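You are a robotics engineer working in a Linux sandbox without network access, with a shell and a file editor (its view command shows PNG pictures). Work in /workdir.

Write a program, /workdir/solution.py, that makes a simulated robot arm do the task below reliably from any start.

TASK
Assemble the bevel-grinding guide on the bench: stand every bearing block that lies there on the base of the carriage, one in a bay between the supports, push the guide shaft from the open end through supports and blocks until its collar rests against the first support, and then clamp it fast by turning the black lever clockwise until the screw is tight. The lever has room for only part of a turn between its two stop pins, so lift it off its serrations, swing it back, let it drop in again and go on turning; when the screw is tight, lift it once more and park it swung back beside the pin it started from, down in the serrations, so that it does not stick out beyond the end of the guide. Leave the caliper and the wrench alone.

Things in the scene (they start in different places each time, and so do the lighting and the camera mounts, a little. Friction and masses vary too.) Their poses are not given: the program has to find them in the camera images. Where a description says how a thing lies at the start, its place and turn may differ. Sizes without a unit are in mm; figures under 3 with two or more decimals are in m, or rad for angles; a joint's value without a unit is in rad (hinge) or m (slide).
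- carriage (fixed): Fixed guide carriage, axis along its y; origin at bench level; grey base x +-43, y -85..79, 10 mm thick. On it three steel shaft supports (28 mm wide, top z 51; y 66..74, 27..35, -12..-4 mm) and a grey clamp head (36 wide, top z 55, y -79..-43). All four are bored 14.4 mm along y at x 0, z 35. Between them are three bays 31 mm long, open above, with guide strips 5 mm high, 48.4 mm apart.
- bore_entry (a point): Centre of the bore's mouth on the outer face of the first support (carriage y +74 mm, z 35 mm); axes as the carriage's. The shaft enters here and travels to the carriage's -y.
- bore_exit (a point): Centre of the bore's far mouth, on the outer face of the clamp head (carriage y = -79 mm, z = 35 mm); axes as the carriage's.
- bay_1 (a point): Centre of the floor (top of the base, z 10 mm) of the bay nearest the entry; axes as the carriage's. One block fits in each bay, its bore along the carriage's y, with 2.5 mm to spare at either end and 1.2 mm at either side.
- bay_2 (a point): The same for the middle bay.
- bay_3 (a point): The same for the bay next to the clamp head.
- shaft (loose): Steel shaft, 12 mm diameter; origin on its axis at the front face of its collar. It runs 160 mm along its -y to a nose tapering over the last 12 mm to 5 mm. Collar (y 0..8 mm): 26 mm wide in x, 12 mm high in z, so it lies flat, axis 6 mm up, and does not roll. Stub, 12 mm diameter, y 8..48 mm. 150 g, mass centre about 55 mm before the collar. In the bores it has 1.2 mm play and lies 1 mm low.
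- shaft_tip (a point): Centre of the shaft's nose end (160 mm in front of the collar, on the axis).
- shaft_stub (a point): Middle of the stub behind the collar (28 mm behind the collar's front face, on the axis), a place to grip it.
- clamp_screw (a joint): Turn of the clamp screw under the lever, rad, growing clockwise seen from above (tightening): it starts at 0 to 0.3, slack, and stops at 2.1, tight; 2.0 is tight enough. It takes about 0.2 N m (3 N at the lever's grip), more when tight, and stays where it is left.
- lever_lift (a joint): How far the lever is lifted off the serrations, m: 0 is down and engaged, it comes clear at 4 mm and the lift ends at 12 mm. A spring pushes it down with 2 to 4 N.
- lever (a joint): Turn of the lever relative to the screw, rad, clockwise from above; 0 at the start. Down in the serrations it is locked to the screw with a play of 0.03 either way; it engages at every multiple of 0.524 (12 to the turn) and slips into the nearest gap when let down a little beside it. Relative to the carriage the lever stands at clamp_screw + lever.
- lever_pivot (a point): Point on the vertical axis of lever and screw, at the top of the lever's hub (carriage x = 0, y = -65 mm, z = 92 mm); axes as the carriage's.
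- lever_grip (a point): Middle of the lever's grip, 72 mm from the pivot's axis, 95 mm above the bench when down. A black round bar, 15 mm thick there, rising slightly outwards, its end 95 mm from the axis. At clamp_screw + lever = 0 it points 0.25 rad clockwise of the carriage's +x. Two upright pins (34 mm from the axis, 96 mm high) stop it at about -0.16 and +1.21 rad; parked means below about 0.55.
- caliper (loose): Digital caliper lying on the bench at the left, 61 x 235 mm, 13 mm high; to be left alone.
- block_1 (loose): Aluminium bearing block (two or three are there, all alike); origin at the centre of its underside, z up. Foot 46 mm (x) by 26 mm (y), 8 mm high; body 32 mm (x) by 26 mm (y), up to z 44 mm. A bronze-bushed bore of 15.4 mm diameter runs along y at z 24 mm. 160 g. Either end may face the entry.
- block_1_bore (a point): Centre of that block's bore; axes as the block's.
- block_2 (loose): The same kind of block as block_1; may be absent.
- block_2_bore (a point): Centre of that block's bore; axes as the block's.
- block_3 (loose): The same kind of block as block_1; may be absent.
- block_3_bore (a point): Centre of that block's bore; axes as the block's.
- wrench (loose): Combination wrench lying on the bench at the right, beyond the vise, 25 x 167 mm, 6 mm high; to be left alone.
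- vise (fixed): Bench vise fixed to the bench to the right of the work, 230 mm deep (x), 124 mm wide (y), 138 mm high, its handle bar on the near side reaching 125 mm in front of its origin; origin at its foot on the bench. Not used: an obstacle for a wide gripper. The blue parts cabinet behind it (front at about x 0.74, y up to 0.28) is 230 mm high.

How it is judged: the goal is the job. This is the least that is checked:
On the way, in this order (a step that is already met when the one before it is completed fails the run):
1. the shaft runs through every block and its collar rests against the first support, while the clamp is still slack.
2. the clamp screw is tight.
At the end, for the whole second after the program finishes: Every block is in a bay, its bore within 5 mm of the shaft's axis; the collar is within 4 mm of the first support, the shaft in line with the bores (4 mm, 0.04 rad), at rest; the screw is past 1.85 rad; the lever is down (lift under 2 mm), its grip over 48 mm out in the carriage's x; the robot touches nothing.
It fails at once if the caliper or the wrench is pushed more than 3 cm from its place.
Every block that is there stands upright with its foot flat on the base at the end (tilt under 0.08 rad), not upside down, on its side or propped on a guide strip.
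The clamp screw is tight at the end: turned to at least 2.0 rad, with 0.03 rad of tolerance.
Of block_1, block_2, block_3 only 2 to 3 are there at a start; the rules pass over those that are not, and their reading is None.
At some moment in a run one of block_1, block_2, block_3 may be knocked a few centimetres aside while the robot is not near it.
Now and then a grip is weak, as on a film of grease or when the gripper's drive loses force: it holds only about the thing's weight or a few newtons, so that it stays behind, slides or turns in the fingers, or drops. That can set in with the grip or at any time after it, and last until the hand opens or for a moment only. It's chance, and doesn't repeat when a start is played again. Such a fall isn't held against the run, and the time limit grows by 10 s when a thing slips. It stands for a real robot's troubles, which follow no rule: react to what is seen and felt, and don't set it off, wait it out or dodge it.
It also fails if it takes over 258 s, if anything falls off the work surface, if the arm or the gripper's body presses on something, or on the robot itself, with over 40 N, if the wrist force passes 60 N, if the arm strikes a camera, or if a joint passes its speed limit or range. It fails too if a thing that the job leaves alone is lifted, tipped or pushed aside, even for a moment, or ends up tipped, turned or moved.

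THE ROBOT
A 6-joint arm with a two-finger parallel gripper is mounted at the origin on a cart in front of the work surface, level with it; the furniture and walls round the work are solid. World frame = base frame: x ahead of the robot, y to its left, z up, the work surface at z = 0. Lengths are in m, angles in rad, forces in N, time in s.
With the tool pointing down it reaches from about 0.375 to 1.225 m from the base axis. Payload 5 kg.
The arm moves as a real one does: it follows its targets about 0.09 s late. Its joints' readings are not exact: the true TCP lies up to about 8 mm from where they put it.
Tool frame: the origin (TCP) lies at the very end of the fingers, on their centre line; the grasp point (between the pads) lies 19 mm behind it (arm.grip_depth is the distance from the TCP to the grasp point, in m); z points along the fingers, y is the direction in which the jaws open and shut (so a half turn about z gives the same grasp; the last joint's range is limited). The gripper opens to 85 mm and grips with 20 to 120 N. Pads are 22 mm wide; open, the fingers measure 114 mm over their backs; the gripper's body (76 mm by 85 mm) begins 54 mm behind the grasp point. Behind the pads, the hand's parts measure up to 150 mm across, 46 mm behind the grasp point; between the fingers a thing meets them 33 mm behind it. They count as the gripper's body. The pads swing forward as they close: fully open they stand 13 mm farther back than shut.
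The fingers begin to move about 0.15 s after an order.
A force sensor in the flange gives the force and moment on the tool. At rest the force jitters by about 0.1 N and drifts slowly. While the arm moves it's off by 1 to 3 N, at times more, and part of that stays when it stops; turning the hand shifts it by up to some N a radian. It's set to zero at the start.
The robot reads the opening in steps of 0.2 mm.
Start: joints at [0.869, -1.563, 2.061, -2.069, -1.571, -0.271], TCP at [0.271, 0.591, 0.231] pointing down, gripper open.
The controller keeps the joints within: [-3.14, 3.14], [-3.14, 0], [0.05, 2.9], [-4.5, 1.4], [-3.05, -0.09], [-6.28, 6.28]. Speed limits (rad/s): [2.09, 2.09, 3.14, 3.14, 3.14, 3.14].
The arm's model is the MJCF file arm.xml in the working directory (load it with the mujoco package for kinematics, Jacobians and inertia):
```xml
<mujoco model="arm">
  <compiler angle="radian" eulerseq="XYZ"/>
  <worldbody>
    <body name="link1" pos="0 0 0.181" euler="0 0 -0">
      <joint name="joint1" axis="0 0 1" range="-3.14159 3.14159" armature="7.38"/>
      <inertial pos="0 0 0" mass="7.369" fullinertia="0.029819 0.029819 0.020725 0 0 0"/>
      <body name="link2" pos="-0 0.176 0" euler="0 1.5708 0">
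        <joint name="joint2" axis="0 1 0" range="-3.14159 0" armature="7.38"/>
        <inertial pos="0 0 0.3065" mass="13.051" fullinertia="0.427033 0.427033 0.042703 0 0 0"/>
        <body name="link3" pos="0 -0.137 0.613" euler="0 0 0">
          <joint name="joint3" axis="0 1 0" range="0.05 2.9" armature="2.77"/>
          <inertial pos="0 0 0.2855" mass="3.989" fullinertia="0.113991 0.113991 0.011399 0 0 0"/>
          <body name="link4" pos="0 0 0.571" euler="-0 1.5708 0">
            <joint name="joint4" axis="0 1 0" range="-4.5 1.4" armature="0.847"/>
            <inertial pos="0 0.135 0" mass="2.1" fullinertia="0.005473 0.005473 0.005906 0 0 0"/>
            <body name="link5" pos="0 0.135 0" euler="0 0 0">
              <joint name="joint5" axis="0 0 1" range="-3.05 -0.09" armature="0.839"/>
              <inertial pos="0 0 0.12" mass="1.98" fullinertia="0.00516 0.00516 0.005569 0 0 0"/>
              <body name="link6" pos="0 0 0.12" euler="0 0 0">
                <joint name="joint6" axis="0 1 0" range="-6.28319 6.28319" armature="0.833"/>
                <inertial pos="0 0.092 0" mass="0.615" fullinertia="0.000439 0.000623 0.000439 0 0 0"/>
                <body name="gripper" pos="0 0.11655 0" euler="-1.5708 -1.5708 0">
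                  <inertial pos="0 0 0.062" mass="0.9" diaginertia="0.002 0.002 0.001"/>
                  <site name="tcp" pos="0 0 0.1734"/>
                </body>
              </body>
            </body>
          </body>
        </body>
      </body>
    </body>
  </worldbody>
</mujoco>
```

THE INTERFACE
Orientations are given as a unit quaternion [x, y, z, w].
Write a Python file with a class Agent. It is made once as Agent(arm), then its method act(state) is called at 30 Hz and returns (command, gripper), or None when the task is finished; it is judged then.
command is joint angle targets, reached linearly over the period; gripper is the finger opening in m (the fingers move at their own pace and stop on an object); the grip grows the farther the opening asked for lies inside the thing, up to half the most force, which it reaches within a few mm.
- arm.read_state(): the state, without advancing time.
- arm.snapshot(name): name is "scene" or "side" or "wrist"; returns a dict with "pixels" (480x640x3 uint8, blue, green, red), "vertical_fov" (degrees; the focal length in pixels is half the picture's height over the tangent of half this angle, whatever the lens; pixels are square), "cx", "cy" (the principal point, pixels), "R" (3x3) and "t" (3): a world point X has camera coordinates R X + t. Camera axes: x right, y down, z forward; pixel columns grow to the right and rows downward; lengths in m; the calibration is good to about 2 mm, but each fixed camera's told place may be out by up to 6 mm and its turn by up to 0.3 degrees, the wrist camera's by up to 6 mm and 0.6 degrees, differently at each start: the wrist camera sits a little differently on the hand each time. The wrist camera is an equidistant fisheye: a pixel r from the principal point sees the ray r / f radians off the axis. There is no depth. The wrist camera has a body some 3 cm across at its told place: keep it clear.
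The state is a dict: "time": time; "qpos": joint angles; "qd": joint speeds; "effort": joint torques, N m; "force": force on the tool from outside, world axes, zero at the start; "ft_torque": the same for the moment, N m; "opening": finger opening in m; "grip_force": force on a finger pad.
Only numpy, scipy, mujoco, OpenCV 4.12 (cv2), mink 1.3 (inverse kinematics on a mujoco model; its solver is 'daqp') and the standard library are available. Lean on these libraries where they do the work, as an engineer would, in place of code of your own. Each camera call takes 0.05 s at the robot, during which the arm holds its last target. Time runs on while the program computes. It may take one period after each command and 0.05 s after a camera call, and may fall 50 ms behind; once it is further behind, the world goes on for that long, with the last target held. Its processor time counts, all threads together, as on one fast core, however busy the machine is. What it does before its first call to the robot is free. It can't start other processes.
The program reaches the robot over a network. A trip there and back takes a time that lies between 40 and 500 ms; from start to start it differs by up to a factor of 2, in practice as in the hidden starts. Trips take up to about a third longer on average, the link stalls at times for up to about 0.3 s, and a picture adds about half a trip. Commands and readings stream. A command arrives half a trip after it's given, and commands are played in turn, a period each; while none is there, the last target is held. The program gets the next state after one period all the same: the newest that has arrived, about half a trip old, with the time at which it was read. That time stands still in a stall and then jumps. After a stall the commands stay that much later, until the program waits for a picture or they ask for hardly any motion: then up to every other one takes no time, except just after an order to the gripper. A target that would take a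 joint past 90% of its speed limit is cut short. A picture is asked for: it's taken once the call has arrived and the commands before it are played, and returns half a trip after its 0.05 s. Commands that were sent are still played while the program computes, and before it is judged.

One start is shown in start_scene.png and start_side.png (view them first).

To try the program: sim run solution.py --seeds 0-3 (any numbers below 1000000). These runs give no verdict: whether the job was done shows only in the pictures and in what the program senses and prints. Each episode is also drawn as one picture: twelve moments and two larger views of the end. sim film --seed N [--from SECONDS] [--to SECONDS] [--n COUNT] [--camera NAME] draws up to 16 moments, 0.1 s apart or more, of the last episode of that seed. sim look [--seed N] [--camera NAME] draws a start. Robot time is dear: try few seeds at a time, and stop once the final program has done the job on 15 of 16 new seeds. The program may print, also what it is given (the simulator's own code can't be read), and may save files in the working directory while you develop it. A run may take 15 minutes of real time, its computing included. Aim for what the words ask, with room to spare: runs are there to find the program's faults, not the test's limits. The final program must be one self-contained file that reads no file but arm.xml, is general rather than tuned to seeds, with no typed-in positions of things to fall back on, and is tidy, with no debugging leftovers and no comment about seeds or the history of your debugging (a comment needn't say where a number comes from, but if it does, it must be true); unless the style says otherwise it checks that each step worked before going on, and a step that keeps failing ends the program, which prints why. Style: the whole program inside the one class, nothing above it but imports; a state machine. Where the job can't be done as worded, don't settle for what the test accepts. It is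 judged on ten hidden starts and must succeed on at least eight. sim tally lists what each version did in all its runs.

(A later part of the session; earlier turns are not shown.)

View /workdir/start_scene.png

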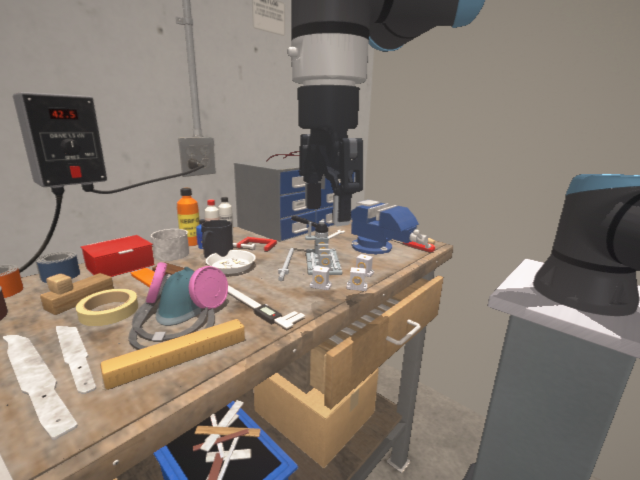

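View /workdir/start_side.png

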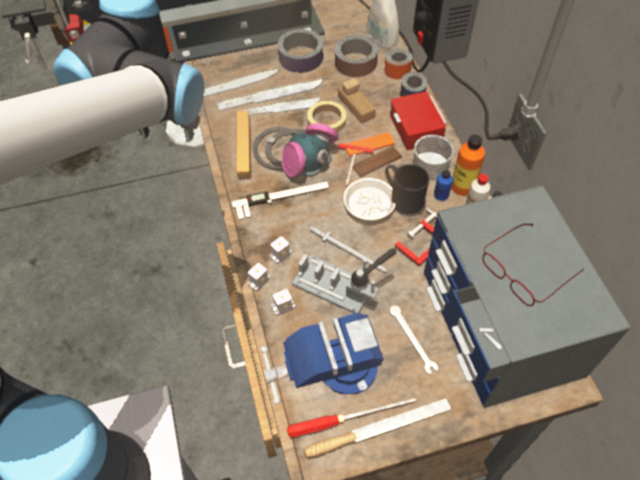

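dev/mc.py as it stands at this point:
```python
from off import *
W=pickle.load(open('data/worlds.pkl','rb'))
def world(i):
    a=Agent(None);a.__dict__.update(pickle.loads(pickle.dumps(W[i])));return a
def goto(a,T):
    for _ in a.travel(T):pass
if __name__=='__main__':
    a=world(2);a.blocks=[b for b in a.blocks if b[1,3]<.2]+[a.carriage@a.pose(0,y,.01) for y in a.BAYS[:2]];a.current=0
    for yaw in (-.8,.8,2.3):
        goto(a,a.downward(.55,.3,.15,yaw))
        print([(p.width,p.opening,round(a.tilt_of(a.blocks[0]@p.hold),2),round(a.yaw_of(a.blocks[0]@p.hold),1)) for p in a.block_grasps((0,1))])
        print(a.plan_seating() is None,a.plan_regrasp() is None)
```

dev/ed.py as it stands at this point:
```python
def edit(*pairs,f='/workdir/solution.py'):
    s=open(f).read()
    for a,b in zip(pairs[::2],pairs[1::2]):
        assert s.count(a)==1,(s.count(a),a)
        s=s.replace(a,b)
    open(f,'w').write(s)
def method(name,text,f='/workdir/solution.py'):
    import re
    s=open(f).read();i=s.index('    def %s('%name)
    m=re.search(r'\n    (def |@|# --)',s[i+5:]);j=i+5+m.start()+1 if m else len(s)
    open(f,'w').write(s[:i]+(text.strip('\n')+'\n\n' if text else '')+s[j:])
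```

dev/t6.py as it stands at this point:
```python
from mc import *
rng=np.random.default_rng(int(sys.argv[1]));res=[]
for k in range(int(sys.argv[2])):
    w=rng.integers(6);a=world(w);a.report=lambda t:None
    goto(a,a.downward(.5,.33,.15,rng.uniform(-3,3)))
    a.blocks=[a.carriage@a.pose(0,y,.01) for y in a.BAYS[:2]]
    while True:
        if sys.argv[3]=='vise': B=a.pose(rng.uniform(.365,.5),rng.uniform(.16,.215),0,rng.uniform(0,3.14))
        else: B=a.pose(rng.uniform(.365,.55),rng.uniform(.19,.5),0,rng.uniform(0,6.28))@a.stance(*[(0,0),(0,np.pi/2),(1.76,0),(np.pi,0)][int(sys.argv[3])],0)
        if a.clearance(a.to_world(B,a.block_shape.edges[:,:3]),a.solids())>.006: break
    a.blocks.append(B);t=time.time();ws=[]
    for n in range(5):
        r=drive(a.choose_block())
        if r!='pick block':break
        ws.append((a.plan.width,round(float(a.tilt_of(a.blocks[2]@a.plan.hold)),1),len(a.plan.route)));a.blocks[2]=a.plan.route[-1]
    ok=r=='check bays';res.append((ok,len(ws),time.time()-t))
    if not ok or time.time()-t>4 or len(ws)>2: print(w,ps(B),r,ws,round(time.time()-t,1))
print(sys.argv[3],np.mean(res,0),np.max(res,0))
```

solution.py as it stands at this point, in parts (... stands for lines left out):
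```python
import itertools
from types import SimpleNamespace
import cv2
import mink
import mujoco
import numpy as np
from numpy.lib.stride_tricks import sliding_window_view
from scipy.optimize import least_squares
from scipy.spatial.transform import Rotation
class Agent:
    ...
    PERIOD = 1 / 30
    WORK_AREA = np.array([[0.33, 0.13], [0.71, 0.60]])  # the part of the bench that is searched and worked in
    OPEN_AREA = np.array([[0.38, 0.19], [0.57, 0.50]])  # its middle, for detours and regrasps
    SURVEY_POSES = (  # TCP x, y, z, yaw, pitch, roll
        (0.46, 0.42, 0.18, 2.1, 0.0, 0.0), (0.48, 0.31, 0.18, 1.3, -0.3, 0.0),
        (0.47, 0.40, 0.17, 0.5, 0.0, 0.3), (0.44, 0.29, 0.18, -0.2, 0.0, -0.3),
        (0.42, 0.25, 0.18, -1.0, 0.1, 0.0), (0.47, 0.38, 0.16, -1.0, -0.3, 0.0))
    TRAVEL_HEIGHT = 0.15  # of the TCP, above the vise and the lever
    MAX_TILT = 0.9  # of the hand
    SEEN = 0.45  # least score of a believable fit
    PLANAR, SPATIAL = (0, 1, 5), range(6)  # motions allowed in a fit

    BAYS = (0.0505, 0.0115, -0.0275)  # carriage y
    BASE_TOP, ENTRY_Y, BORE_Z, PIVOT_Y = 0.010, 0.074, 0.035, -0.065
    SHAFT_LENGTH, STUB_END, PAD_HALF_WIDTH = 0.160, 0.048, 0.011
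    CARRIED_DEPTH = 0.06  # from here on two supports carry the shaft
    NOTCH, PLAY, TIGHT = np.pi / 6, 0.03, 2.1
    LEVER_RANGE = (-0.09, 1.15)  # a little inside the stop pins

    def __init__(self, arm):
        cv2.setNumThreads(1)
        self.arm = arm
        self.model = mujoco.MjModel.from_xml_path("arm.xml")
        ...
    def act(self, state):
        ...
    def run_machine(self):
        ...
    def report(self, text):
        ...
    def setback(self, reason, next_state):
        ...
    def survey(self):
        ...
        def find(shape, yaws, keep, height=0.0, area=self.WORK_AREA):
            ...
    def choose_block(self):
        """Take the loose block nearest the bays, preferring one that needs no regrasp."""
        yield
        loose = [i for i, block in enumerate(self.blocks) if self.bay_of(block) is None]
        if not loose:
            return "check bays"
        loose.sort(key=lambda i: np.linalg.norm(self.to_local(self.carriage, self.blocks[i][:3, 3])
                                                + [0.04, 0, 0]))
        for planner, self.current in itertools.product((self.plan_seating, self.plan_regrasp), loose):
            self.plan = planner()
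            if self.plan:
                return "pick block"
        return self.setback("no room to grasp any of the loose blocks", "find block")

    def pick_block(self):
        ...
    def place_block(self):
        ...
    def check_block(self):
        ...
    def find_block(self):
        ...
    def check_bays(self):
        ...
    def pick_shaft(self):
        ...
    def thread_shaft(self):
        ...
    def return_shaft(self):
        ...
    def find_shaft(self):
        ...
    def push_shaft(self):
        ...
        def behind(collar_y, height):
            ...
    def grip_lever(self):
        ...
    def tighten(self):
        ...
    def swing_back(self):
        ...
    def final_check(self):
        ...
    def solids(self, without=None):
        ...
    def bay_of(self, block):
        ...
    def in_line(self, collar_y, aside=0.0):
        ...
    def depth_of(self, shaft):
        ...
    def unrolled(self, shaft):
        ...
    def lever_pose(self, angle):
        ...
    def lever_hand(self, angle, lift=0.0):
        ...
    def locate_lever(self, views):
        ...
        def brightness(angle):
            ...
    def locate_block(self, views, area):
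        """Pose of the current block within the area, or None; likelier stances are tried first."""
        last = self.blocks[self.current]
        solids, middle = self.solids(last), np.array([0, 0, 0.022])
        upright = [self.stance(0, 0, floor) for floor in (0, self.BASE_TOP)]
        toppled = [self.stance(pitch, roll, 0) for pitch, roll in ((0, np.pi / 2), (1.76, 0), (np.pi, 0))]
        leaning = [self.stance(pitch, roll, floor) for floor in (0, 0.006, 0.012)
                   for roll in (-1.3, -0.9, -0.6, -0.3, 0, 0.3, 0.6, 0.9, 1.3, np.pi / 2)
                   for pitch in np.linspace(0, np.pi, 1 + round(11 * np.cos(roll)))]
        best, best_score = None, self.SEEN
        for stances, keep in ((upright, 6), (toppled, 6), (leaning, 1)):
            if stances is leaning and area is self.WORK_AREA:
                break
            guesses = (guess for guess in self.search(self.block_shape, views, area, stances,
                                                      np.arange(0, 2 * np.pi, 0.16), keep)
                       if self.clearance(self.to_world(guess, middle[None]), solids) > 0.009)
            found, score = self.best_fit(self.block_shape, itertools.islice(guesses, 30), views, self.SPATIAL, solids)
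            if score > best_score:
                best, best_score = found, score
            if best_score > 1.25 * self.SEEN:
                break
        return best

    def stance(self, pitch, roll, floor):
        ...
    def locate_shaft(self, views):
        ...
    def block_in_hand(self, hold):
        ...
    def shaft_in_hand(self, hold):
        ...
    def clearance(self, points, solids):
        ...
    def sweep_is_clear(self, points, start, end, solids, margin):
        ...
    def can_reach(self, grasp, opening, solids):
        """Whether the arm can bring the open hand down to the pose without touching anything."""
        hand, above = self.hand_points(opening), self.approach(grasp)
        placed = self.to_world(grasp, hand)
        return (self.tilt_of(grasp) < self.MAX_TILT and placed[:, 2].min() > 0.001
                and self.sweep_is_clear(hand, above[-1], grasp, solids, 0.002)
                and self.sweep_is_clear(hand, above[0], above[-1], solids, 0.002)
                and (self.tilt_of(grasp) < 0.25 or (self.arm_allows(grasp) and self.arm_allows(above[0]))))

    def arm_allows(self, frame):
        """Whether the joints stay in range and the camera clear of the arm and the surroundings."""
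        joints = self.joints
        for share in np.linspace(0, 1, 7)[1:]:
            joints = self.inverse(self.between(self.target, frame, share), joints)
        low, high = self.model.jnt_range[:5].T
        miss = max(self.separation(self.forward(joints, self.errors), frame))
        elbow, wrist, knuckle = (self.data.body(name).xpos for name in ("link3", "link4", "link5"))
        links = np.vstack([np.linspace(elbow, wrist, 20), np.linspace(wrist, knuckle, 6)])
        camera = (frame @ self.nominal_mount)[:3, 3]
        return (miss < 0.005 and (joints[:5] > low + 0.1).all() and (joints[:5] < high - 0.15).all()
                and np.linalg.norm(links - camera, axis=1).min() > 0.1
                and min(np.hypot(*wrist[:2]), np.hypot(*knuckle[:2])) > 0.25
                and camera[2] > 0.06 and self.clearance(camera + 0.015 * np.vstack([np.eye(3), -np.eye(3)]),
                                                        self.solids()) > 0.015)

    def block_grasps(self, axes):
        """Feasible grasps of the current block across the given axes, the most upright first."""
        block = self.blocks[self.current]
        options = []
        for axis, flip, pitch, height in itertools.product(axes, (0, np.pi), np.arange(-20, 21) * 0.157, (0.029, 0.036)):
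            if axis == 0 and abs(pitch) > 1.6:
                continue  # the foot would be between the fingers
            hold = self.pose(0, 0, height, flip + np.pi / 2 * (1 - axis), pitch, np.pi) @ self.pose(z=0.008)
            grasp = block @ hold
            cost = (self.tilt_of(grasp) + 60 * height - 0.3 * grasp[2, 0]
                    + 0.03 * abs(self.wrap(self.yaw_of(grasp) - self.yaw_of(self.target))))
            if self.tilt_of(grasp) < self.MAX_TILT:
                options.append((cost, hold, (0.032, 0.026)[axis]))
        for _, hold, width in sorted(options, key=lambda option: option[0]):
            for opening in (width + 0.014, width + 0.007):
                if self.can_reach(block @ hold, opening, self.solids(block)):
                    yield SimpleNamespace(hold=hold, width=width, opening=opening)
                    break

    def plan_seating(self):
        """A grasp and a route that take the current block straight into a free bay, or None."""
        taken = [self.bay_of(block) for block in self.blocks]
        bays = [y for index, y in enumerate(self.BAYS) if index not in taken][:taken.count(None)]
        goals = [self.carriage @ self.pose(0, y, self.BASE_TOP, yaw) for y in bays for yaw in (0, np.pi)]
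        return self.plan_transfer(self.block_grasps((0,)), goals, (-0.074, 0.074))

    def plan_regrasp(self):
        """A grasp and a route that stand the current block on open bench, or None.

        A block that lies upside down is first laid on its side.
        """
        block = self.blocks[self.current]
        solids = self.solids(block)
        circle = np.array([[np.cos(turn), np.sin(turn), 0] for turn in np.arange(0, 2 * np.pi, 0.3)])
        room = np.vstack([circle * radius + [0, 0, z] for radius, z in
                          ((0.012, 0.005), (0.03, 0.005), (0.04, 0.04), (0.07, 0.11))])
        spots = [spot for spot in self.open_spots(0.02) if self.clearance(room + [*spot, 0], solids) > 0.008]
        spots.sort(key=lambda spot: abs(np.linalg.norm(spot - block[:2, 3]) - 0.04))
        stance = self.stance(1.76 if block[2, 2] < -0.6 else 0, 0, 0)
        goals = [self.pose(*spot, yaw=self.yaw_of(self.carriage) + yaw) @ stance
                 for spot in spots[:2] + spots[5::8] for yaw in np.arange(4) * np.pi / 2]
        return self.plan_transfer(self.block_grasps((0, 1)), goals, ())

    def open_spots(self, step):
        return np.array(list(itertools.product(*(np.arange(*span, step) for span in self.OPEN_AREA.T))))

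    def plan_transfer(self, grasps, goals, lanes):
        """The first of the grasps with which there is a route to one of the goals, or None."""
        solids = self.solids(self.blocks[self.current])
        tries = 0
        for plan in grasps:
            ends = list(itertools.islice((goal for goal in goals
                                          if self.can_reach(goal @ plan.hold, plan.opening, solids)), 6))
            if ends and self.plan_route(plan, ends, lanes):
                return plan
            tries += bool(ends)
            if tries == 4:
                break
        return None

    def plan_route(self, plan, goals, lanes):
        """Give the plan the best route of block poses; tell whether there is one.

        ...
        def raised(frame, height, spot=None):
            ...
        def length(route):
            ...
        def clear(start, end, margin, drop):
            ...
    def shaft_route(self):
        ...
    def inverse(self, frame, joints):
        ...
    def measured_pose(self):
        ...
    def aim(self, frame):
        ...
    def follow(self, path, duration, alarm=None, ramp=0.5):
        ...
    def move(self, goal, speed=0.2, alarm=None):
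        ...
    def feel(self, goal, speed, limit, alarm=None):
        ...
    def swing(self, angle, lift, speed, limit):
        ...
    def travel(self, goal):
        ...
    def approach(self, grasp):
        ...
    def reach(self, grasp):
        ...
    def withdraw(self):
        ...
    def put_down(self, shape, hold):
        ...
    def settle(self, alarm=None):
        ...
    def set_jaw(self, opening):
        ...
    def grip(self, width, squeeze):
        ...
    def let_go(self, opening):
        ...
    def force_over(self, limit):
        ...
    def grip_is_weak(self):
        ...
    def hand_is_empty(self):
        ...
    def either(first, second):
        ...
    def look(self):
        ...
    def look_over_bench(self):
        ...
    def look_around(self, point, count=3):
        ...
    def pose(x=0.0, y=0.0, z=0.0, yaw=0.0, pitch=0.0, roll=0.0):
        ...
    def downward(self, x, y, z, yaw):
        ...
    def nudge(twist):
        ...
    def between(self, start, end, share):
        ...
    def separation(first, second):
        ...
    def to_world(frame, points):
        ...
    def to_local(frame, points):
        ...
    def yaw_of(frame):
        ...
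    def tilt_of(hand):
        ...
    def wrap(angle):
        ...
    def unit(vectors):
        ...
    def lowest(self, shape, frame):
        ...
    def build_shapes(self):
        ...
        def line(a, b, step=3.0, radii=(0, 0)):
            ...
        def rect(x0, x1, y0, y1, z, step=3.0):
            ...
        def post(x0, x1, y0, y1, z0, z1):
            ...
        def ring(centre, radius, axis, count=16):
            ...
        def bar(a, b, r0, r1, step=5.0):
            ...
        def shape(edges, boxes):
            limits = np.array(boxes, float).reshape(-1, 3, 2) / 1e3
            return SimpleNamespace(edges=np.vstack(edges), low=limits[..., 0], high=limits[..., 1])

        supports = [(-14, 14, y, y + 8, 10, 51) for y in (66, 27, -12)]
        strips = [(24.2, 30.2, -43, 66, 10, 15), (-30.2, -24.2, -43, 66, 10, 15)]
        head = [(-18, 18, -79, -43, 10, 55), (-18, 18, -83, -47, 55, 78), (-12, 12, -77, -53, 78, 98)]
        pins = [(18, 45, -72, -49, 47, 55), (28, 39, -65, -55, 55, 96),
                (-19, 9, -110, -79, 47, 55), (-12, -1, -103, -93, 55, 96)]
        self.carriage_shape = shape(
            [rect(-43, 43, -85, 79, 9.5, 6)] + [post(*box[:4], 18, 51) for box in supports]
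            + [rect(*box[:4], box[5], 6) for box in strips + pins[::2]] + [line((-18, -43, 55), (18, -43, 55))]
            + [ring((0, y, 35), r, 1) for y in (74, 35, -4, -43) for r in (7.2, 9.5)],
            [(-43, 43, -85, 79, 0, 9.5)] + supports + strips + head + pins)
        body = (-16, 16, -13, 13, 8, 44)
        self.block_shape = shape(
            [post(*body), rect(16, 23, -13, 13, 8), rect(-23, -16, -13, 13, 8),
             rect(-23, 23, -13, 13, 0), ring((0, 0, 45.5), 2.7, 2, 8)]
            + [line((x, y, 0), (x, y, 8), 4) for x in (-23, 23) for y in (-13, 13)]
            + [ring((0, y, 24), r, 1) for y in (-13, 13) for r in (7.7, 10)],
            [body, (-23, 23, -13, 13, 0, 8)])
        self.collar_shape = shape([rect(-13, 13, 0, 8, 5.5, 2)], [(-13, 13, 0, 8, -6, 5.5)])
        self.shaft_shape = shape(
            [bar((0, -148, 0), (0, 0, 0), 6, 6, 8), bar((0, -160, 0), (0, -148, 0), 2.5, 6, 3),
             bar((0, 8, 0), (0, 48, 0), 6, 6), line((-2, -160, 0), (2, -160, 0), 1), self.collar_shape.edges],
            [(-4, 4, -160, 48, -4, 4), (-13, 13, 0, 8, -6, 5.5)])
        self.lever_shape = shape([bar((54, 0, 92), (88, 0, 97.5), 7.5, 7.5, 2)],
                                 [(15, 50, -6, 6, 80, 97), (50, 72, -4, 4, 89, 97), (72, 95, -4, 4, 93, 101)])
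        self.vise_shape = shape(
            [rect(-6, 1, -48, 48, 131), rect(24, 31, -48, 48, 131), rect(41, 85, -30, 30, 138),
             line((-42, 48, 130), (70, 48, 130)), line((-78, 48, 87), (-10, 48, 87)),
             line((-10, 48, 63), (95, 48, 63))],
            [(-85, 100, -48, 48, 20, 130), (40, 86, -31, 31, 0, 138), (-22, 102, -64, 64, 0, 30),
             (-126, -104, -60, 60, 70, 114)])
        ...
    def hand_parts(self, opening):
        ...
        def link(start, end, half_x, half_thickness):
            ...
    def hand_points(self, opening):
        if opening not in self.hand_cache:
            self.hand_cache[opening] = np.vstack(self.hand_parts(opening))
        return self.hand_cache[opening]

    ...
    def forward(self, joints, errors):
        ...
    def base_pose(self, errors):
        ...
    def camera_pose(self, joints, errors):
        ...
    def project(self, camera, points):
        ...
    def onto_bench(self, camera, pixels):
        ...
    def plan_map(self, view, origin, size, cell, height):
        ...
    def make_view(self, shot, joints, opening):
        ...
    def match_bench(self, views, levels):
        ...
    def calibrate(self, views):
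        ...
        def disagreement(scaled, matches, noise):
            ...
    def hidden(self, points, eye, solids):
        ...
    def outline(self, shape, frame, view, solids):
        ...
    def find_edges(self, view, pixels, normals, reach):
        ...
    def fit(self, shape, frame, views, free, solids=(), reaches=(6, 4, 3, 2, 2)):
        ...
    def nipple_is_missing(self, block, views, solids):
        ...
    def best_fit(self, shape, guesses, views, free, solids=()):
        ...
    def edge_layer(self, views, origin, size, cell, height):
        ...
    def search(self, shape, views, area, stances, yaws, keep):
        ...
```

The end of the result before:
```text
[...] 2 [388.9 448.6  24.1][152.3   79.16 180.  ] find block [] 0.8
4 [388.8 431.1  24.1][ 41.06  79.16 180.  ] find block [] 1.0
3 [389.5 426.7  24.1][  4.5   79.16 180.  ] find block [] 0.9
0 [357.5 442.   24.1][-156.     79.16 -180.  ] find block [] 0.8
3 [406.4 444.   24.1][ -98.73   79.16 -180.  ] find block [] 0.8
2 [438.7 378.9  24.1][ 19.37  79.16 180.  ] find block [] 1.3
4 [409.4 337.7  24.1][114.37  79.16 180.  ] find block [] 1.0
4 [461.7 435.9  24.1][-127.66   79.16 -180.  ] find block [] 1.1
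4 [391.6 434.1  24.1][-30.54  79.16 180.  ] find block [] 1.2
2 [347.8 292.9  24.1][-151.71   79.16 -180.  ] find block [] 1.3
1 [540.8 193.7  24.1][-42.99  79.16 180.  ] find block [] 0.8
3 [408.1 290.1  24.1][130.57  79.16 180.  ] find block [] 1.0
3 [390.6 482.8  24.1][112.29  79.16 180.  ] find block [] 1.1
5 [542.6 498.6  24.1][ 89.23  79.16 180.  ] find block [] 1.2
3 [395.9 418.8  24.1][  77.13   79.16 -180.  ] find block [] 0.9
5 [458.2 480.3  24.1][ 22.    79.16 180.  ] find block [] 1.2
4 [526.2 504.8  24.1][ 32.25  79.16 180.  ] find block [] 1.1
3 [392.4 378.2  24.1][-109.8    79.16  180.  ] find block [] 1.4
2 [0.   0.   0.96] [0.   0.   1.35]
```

```bash
cd /workdir; cat > dev/t7.py <<'E'
from mc import *
a=world(3);goto(a,a.downward(.5,.33,.15,0))
for p in ((.40,.25),(.41,.42)):
  print(p)
  for d in np.arange(0,360,45):
    r=[]
    for tilt in (.5,.8,1.05):
      for up in (1,0):
        # hand leans towards direction d
        T=a.pose(*p,.015,np.radians(d),tilt,np.pi)@a.pose(yaw=np.pi*up)
        j=a.joints
        for s in np.linspace(0,1,30): j=a.inverse(a.between(a.target,T,s),j)
        a.forward(j,a.errors);e,w,k=(a.data.body(n).xpos.copy() for n in("link3","link4","link5"))
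        c=(T@a.nominal_mount)[:3,3];L=np.vstack([np.linspace(e,w,20),np.linspace(w,k,6)])
        r.append('%s q3 %.1f r%.2f z%.2f c%.2f'%('Y' if a.arm_allows(T) else '-',j[2],min(np.hypot(*w[:2]),np.hypot(*k[:2])),w[2],np.linalg.norm(L-c,axis=1).min()))
    print('%3d'%d,' | '.join(r))
E
python3 dev/t7.py
```

```text
(0.4, 0.25)
  0 Y q3 2.3 r0.46 z0.33 c0.15 | Y q3 2.3 r0.46 z0.33 c0.25 | Y q3 2.1 r0.55 z0.30 c0.15 | - q3 2.1 r0.55 z0.30 c0.25 | Y q3 2.0 r0.62 z0.26 c0.15 | - q3 2.0 r0.62 z0.26 c0.25
 45 Y q3 2.3 r0.48 z0.32 c0.14 | Y q3 2.3 r0.48 z0.32 c0.25 | Y q3 2.1 r0.57 z0.30 c0.14 | - q3 2.1 r0.57 z0.30 c0.25 | Y q3 2.0 r0.64 z0.26 c0.14 | - q3 2.0 r0.64 z0.26 c0.25
 90 Y q3 2.4 r0.42 z0.30 c0.13 | Y q3 2.4 r0.42 z0.30 c0.23 | Y q3 2.3 r0.48 z0.28 c0.10 | - q3 2.3 r0.48 z0.28 c0.23 | - q3 2.2 r0.53 z0.25 c0.09 | - q3 2.2 r0.53 z0.25 c0.23
135 Y q3 2.6 r0.31 z0.25 c0.17 | Y q3 2.6 r0.31 z0.25 c0.19 | Y q3 2.6 r0.32 z0.20 c0.14 | - q3 2.6 r0.32 z0.20 c0.19 | Y q3 2.6 r0.33 z0.15 c0.13 | - q3 2.6 r0.33 z0.15 c0.18
180 - q3 2.8 r0.21 z0.21 c0.24 | - q3 2.8 r0.21 z0.21 c0.15 | - q3 2.8 r0.18 z0.13 c0.23 | - q3 2.8 r0.18 z0.13 c0.15 | - q3 2.8 r0.22 z0.09 c0.15 | - q3 2.8 r0.22 z0.09 c0.14
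225 - q3 2.8 r0.18 z0.23 c0.24 | - q3 2.8 r0.18 z0.23 c0.17 | - q3 2.9 r0.15 z0.16 c0.21 | - q3 2.9 r0.15 z0.16 c0.15 | - q3 2.9 r0.13 z0.10 c0.19 | - q3 2.9 r0.13 z0.10 c0.13
270 Y q3 2.7 r0.26 z0.28 c0.20 | - q3 2.7 r0.26 z0.28 c0.21 | Y q3 2.7 r0.25 z0.26 c0.19 | - q3 2.7 r0.25 z0.26 c0.23 | Y q3 2.7 r0.27 z0.23 c0.17 | - q3 2.7 r0.27 z0.23 c0.24
315 Y q3 2.4 r0.38 z0.31 c0.17 | - q3 2.4 r0.38 z0.31 c0.24 | Y q3 2.4 r0.44 z0.29 c0.16 | - q3 2.4 r0.44 z0.29 c0.24 | Y q3 2.3 r0.49 z0.26 c0.16 | - q3 2.3 r0.49 z0.26 c0.25
(0.41, 0.42)
  0 Y q3 2.1 r0.56 z0.32 c0.16 | Y q3 2.1 r0.56 z0.32 c0.25 | Y q3 2.0 r0.64 z0.30 c0.16 | - q3 2.0 r0.64 z0.30 c0.25 | Y q3 1.9 r0.70 z0.26 c0.15 | - q3 1.9 r0.70 z0.26 c0.25
 45 Y q3 2.0 r0.60 z0.33 c0.15 | Y q3 2.0 r0.60 z0.33 c0.25 | Y q3 1.9 r0.69 z0.30 c0.15 | - q3 1.9 r0.69 z0.30 c0.25 | Y q3 1.7 r0.76 z0.26 c0.15 | - q3 1.7 r0.76 z0.26 c0.25
 90 Y q3 2.1 r0.56 z0.31 c0.13 | Y q3 2.1 r0.56 z0.31 c0.24 | Y q3 2.0 r0.63 z0.29 c0.12 | - q3 2.0 r0.63 z0.29 c0.24 | Y q3 1.9 r0.69 z0.25 c0.11 | - q3 1.9 r0.69 z0.25 c0.24
135 Y q3 2.3 r0.46 z0.27 c0.15 | Y q3 2.3 r0.46 z0.27 c0.21 | Y q3 2.3 r0.48 z0.23 c0.12 | - q3 2.3 r0.48 z0.23 c0.21 | - q3 2.3 r0.50 z0.19 c0.10 | - q3 2.3 r0.50 z0.19 c0.20
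180 Y q3 2.5 r0.36 z0.22 c0.22 | Y q3 2.5 r0.36 z0.22 c0.16 | Y q3 2.6 r0.34 z0.15 c0.21 | - q3 2.6 r0.34 z0.15 c0.16 | Y q3 2.5 r0.34 z0.07 c0.18 | - q3 2.5 r0.34 z0.07 c0.15
225 Y q3 2.6 r0.31 z0.22 c0.25 | Y q3 2.6 r0.31 z0.22 c0.15 | Y q3 2.7 r0.25 z0.14 c0.25 | - q3 2.7 r0.25 z0.14 c0.15 | - q3 2.7 r0.24 z0.07 c0.23 | - q3 2.7 r0.24 z0.07 c0.15
270 Y q3 2.5 r0.35 z0.25 c0.22 | Y q3 2.5 r0.35 z0.25 c0.19 | Y q3 2.6 r0.31 z0.21 c0.21 | - q3 2.6 r0.31 z0.21 c0.20 | Y q3 2.7 r0.29 z0.16 c0.21 | - q3 2.7 r0.29 z0.16 c0.21
315 Y q3 2.3 r0.46 z0.30 c0.18 | Y q3 2.3 r0.46 z0.30 c0.23 | Y q3 2.3 r0.49 z0.28 c0.17 | - q3 2.3 r0.49 z0.28 c0.24 | Y q3 2.2 r0.53 z0.25 c0.16 | - q3 2.2 r0.53 z0.25 c0.24
```

```bash
cd /workdir/dev; python3 - <<'E'
from ed import *
method('arm_allows','''
    def arm_allows(self, frame):
        """Whether the joints stay in range, and forearm, wrist and camera clear of everything."""
        joints = self.joints
        for share in np.linspace(0, 1, 7)[1:]:
            joints = self.inverse(self.between(self.target, frame, share), joints)
        low, high = self.model.jnt_range[:5].T
        miss = max(self.separation(self.forward(joints, self.errors), frame))
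        elbow, wrist, knuckle = (self.data.body(name).xpos for name in ("link3", "link4", "link5"))
        links = np.vstack([np.linspace(elbow, wrist, 20), np.linspace(wrist, knuckle, 6)])
        camera, solids = (frame @ self.nominal_mount)[:3, 3], self.solids()
        ball = self.unit(np.array(list(itertools.product((-1, 0, 1), repeat=3))))
        return (miss < 0.005 and (joints[:5] > low + 0.1).all() and (joints[:5] < high - 0.2).all()
                and min(np.hypot(*wrist[:2]), np.hypot(*knuckle[:2])) > 0.27 and wrist[2] > 0.14
                and self.clearance(np.vstack(links[:, None] + 0.07 * ball), solids) > 0.01
                and np.linalg.norm(links - camera, axis=1).min() > 0.11
                and camera[2] > (0.045 if camera[0] < self.OPEN_AREA[1, 0] else 0.09)
                and self.clearance(camera + 0.02 * ball, solids) > 0.01)
''')
method('plan_regrasp','''
    def plan_regrasp(self):
        """A grasp and a route that stand the current block on open bench, or None."""
        goals = [self.pose(*spot, yaw=self.yaw_of(self.carriage) + yaw)
                 for spot in self.roomy_spots() for yaw in np.arange(8) * np.pi / 4]
        return self.plan_transfer(self.block_grasps((0, 1)), goals, ())

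    def plan_turning(self):
        """A grasp and a route that lay a toppled block so that it can be stood up next, or None."""
        up = self.blocks[self.current][2, :3]
        if up[2] > 0.7:
            return None
        lying = [self.pose(yaw=sign * np.pi / 2) @ self.stance(0, sign * np.pi / 2, 0) if abs(up[1]) > 0.7
                 else self.pose(yaw=(1 - sign) * np.pi / 2) @ self.stance(sign * self.ON_SIDE, 0, 0)
                 for sign in (-1, 1)]  # each with its top towards +x
        places = (self.pose(*spot, yaw=yaw) for spot in self.roomy_spots() for yaw in np.arange(8) * np.pi / 4)
        solids, leaning = self.solids(self.blocks[self.current]), self.pose(z=0.013, pitch=1.05, roll=np.pi)
        places = itertools.islice((place for place in places
                                   if self.can_reach(place @ leaning @ self.pose(yaw=np.pi), 0.05, solids)), 8)
        return self.plan_transfer(self.block_grasps((0, 1)), [place @ pose for place in places for pose in lying], ())

    def roomy_spots(self):
        """A few places, the nearest first, with room all round for the hand."""
        block = self.blocks[self.current]
        circle = np.array([[np.cos(turn), np.sin(turn), 0] for turn in np.arange(0, 2 * np.pi, 0.3)])
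        room = np.vstack([circle * radius + [0, 0, z] for radius, z in
                          ((0.012, 0.005), (0.03, 0.005), (0.04, 0.04), (0.07, 0.11))])
        spots = [spot for spot in self.open_spots(0.02)
                 if self.clearance(room + [*spot, 0], self.solids(block)) > 0.008]
        spots.sort(key=lambda spot: abs(np.linalg.norm(spot - block[:2, 3]) - 0.04))
        return spots[::1 + len(spots) // 5]
''')
edit("product((self.plan_seating, self.plan_regrasp), loose)","product(planners, loose)",
"        for planner, self.current in","        planners = self.plan_seating, self.plan_regrasp, self.plan_turning\n        for planner, self.current in",
"MAX_TILT = 0.9 ","MAX_TILT = 1.12 ",
"(1.76, 0), (np.pi, 0))]","(self.ON_SIDE, 0), (np.pi, 0))]",
"    NOTCH, PLAY","    ON_SIDE = 1.76  # pitch of a block that lies on its side, propped by its foot\n    NOTCH, PLAY",
'''        for axis, flip, pitch, height in itertools.product(axes, (0, np.pi), np.arange(-20, 21) * 0.157, (0.029, 0.036)):''',
'''        pitches = np.linspace(-np.pi, np.pi, 40, endpoint=False)
        for axis, flip, pitch, depth in itertools.product(axes, (0, np.pi), pitches, (0.008, 0.001)):''',
"self.pose(0, 0, height, flip + np.pi / 2 * (1 - axis), pitch, np.pi) @ self.pose(z=0.008)","self.pose(0, 0, 0.029, flip + np.pi / 2 * (1 - axis), pitch, np.pi) @ self.pose(z=depth)",
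"+ 60 * height","- 60 * depth",
'''        placed = self.to_world(grasp, hand)
        return (self.tilt_of(grasp) < self.MAX_TILT and placed[:, 2].min() > 0.001''','''        closed = self.to_world(grasp, self.hand_points(min(opening, 0.026)))
        return (self.tilt_of(grasp) < self.MAX_TILT and closed[:, 2].min() > 0.0005''',
'''[(-85, 100, -48, 48, 20, 130), (40, 86, -31, 31, 0, 138), (-22, 102, -64, 64, 0, 30),
             (-126''','''[(-85, 0, -48, 48, 86, 130), (-12, 100, -48, 48, 20, 130), (-110, 0, -30, 30, 40, 120),
             (40, 86, -31, 31, 0, 138), (-22, 102, -35, 35, 0, 30), (-12, 92, -52, 52, 0, 30),
             (5, 75, -63, 63, 0, 30), (-126''',
# cheap test first: the hand's tilt at the goal
'''        hand, above = self.hand_points(opening), self.approach(grasp)
''','''        if self.tilt_of(grasp) > self.MAX_TILT:
            return False
        hand, above = self.hand_points(opening), self.approach(grasp)
''',"(self.tilt_of(grasp) < self.MAX_TILT and closed","(closed",
'''            self.hand_cache[opening] = np.vstack(self.hand_parts(opening))''',
'''            camera = self.nominal_mount[:3, 3] + list(itertools.product((-0.022, 0, 0.022), repeat=3))
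            self.hand_cache[opening] = np.vstack([*self.hand_parts(opening), camera])''')
E
cd ..; export OMP_NUM_THREADS=1; (python3 dev/t6.py 1 80 vise > a1 & python3 dev/t6.py 0 20 3 > a2 & python3 dev/t6.py 0 30 1 > a3 & python3 dev/t6.py 0 30 2 > a4; wait); cat a1 a2 a3 a4
```

```text
3 [371.2 169.6   0. ][34.51  0.    0.  ] find block [] 1.9
0 [371.3 163.8   0. ][14.38  0.    0.  ] find block [] 1.2
vise [0.97 1.21 0.23] [1.   2.   1.86]
5 [372.6 195.1  45.5][112.63   0.   180.  ] check bays [(0.026, 0.6, 3), (0.026, 1.0, 3), (0.032, 0.0, 5)] 2.2
3 [523.6 200.4  45.5][ 82.54   0.   180.  ] find block [] 0.9
5 [370.2 228.5  45.5][ 61.3   0.  180. ] check bays [(0.026, 0.6, 3), (0.026, 1.0, 3), (0.032, 0.0, 5)] 2.0
1 [380.5 448.1  45.5][103.21   0.   180.  ] check bays [(0.026, 0.6, 3), (0.026, 1.0, 3), (0.032, 0.0, 5)] 2.1
1 [375.8 294.2  45.5][-125.93    0.   -180.  ] find block [] 2.3
1 [439.8 251.5  45.5][-147.35    0.    180.  ] find block [] 1.8
3 [489.3 251.8  45.5][158.99   0.   180.  ] check bays [(0.026, 0.8, 4), (0.026, 1.0, 3), (0.032, 0.0, 5)] 2.3
3 [384.5 385.   45.5][153.61   0.   180.  ] check bays [(0.026, 0.8, 3), (0.026, 1.0, 3), (0.032, 0.0, 5)] 2.4
2 [457.5 321.8  45.5][ 43.16   0.   180.  ] find block [] 1.3
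2 [457.  354.1  45.5][102.74   0.   180.  ] check bays [(0.026, 0.6, 3), (0.026, 1.0, 3), (0.032, 0.0, 4)] 2.3
0 [367.7 457.7  45.5][173.05   0.   180.  ] find block [] 1.7
2 [392.5 491.5  45.5][140.21   0.   180.  ] check bays [(0.026, 0.6, 3), (0.026, 1.0, 3), (0.032, 0.0, 5)] 2.5
2 [408.  438.6  45.5][152.3   0.  180. ] check bays [(0.026, 0.6, 3), (0.026, 1.0, 3), (0.032, 0.0, 5)] 2.6
4 [372.5 416.9  45.5][ 41.06   0.   180.  ] check bays [(0.026, 0.6, 3), (0.026, 1.0, 3), (0.032, 0.0, 5)] 2.6
3 [368.  425.   45.5][  4.5   0.  180. ] find block [] 1.6
0 [377.2 450.8  45.5][-156.    0. -180.] find block [] 1.7
3 [409.7 465.3  45.5][ -98.73    0.   -180.  ] find block [] 1.3
2 [418.3 371.7  45.5][ 19.37   0.   180.  ] check bays [(0.026, 0.6, 3), (0.026, 1.0, 3), (0.032, 0.0, 5)] 2.6
4 [418.4 318.   45.5][114.37   0.   180.  ] check bays [(0.026, 0.6, 3), (0.026, 1.0, 3), (0.032, 0.0, 4)] 2.2
4 [474.9 453.   45.5][-127.66    0.   -180.  ] find block [] 1.9
3 [0.55 1.65 2.  ] [1.   3.   2.59]
5 [392.9 203.6  13. ][-67.37  -0.    90.  ] find block [] 0.5
0 [368.3 470.9  13. ][24.  0. 90.] find block [] 1.5
1 [0.93 1.53 0.88] [1.   2.   1.54]
5 [364.3 215.1  24.1][ 112.63   79.16 -180.  ] check bays [(0.026, 0.3, 4), (0.026, 1.0, 3), (0.032, 0.0, 5)] 1.7
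3 [526.4 221.8  24.1][  82.54   79.16 -180.  ] check bays [(0.026, 0.0, 4), (0.026, 1.0, 3), (0.032, 0.0, 5)] 1.8
5 [380.6 247.5  24.1][ 61.3   79.16 180.  ] check bays [(0.026, 0.0, 4), (0.026, 1.0, 3), (0.032, 0.0, 5)] 1.9
1 [421.6 239.9  24.1][-147.35   79.16 -180.  ] check bays [(0.026, 0.0, 3), (0.026, 1.0, 3), (0.032, 0.0, 4)] 1.7
3 [469.1 259.6  24.1][158.99  79.16 180.  ] check bays [(0.026, 0.0, 4), (0.026, 1.0, 3), (0.032, 0.0, 5)] 2.0
3 [365.2 394.6  24.1][153.61  79.16 180.  ] check bays [(0.026, 0.0, 3), (0.026, 1.0, 3), (0.032, 0.0, 5)] 1.9
2 [473.2 336.6  24.1][ 43.16  79.16 180.  ] check bays [(0.026, 0.0, 3), (0.026, 1.0, 3), (0.032, 0.0, 5)] 2.5
2 [452.3 375.2  24.1][ 102.74   79.16 -180.  ] check bays [(0.026, 0.0, 3), (0.026, 1.0, 3), (0.032, 0.0, 5)] 2.1
0 [346.3 460.3  24.1][173.05  79.16 180.  ] find block [] 2.0
4 [388.8 431.1  24.1][ 41.06  79.16 180.  ] check bays [(0.026, 0.0, 3), (0.026, 1.0, 3), (0.032, 0.0, 5)] 2.8
3 [406.4 444.   24.1][ -98.73   79.16 -180.  ] check bays [(0.026, 0.0, 3), (0.026, 1.0, 3), (0.032, 0.0, 5)] 1.8
2 [438.7 378.9  24.1][ 19.37  79.16 180.  ] check bays [(0.026, 0.0, 3), (0.026, 1.0, 3), (0.032, 0.0, 5)] 2.1
4 [409.4 337.7  24.1][114.37  79.16 180.  ] check bays [(0.026, 0.0, 3), (0.026, 1.0, 3), (0.032, 0.0, 5)] 1.9
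4 [461.7 435.9  24.1][-127.66   79.16 -180.  ] check bays [(0.026, 0.0, 3), (0.026, 1.0, 3), (0.032, 0.0, 5)] 1.9
3 [408.1 290.1  24.1][130.57  79.16 180.  ] check bays [(0.026, 0.0, 3), (0.026, 1.0, 3), (0.032, 0.0, 4)] 1.7
5 [542.6 498.6  24.1][ 89.23  79.16 180.  ] check bays [(0.026, 0.0, 3), (0.026, 1.0, 3), (0.032, 0.0, 4)] 2.0
3 [395.9 418.8  24.1][  77.13   79.16 -180.  ] check bays [(0.026, 0.0, 3), (0.026, 1.0, 3), (0.032, 0.0, 4)] 2.4
2 [0.97 2.47 1.58] [1.   3.   2.77]
```

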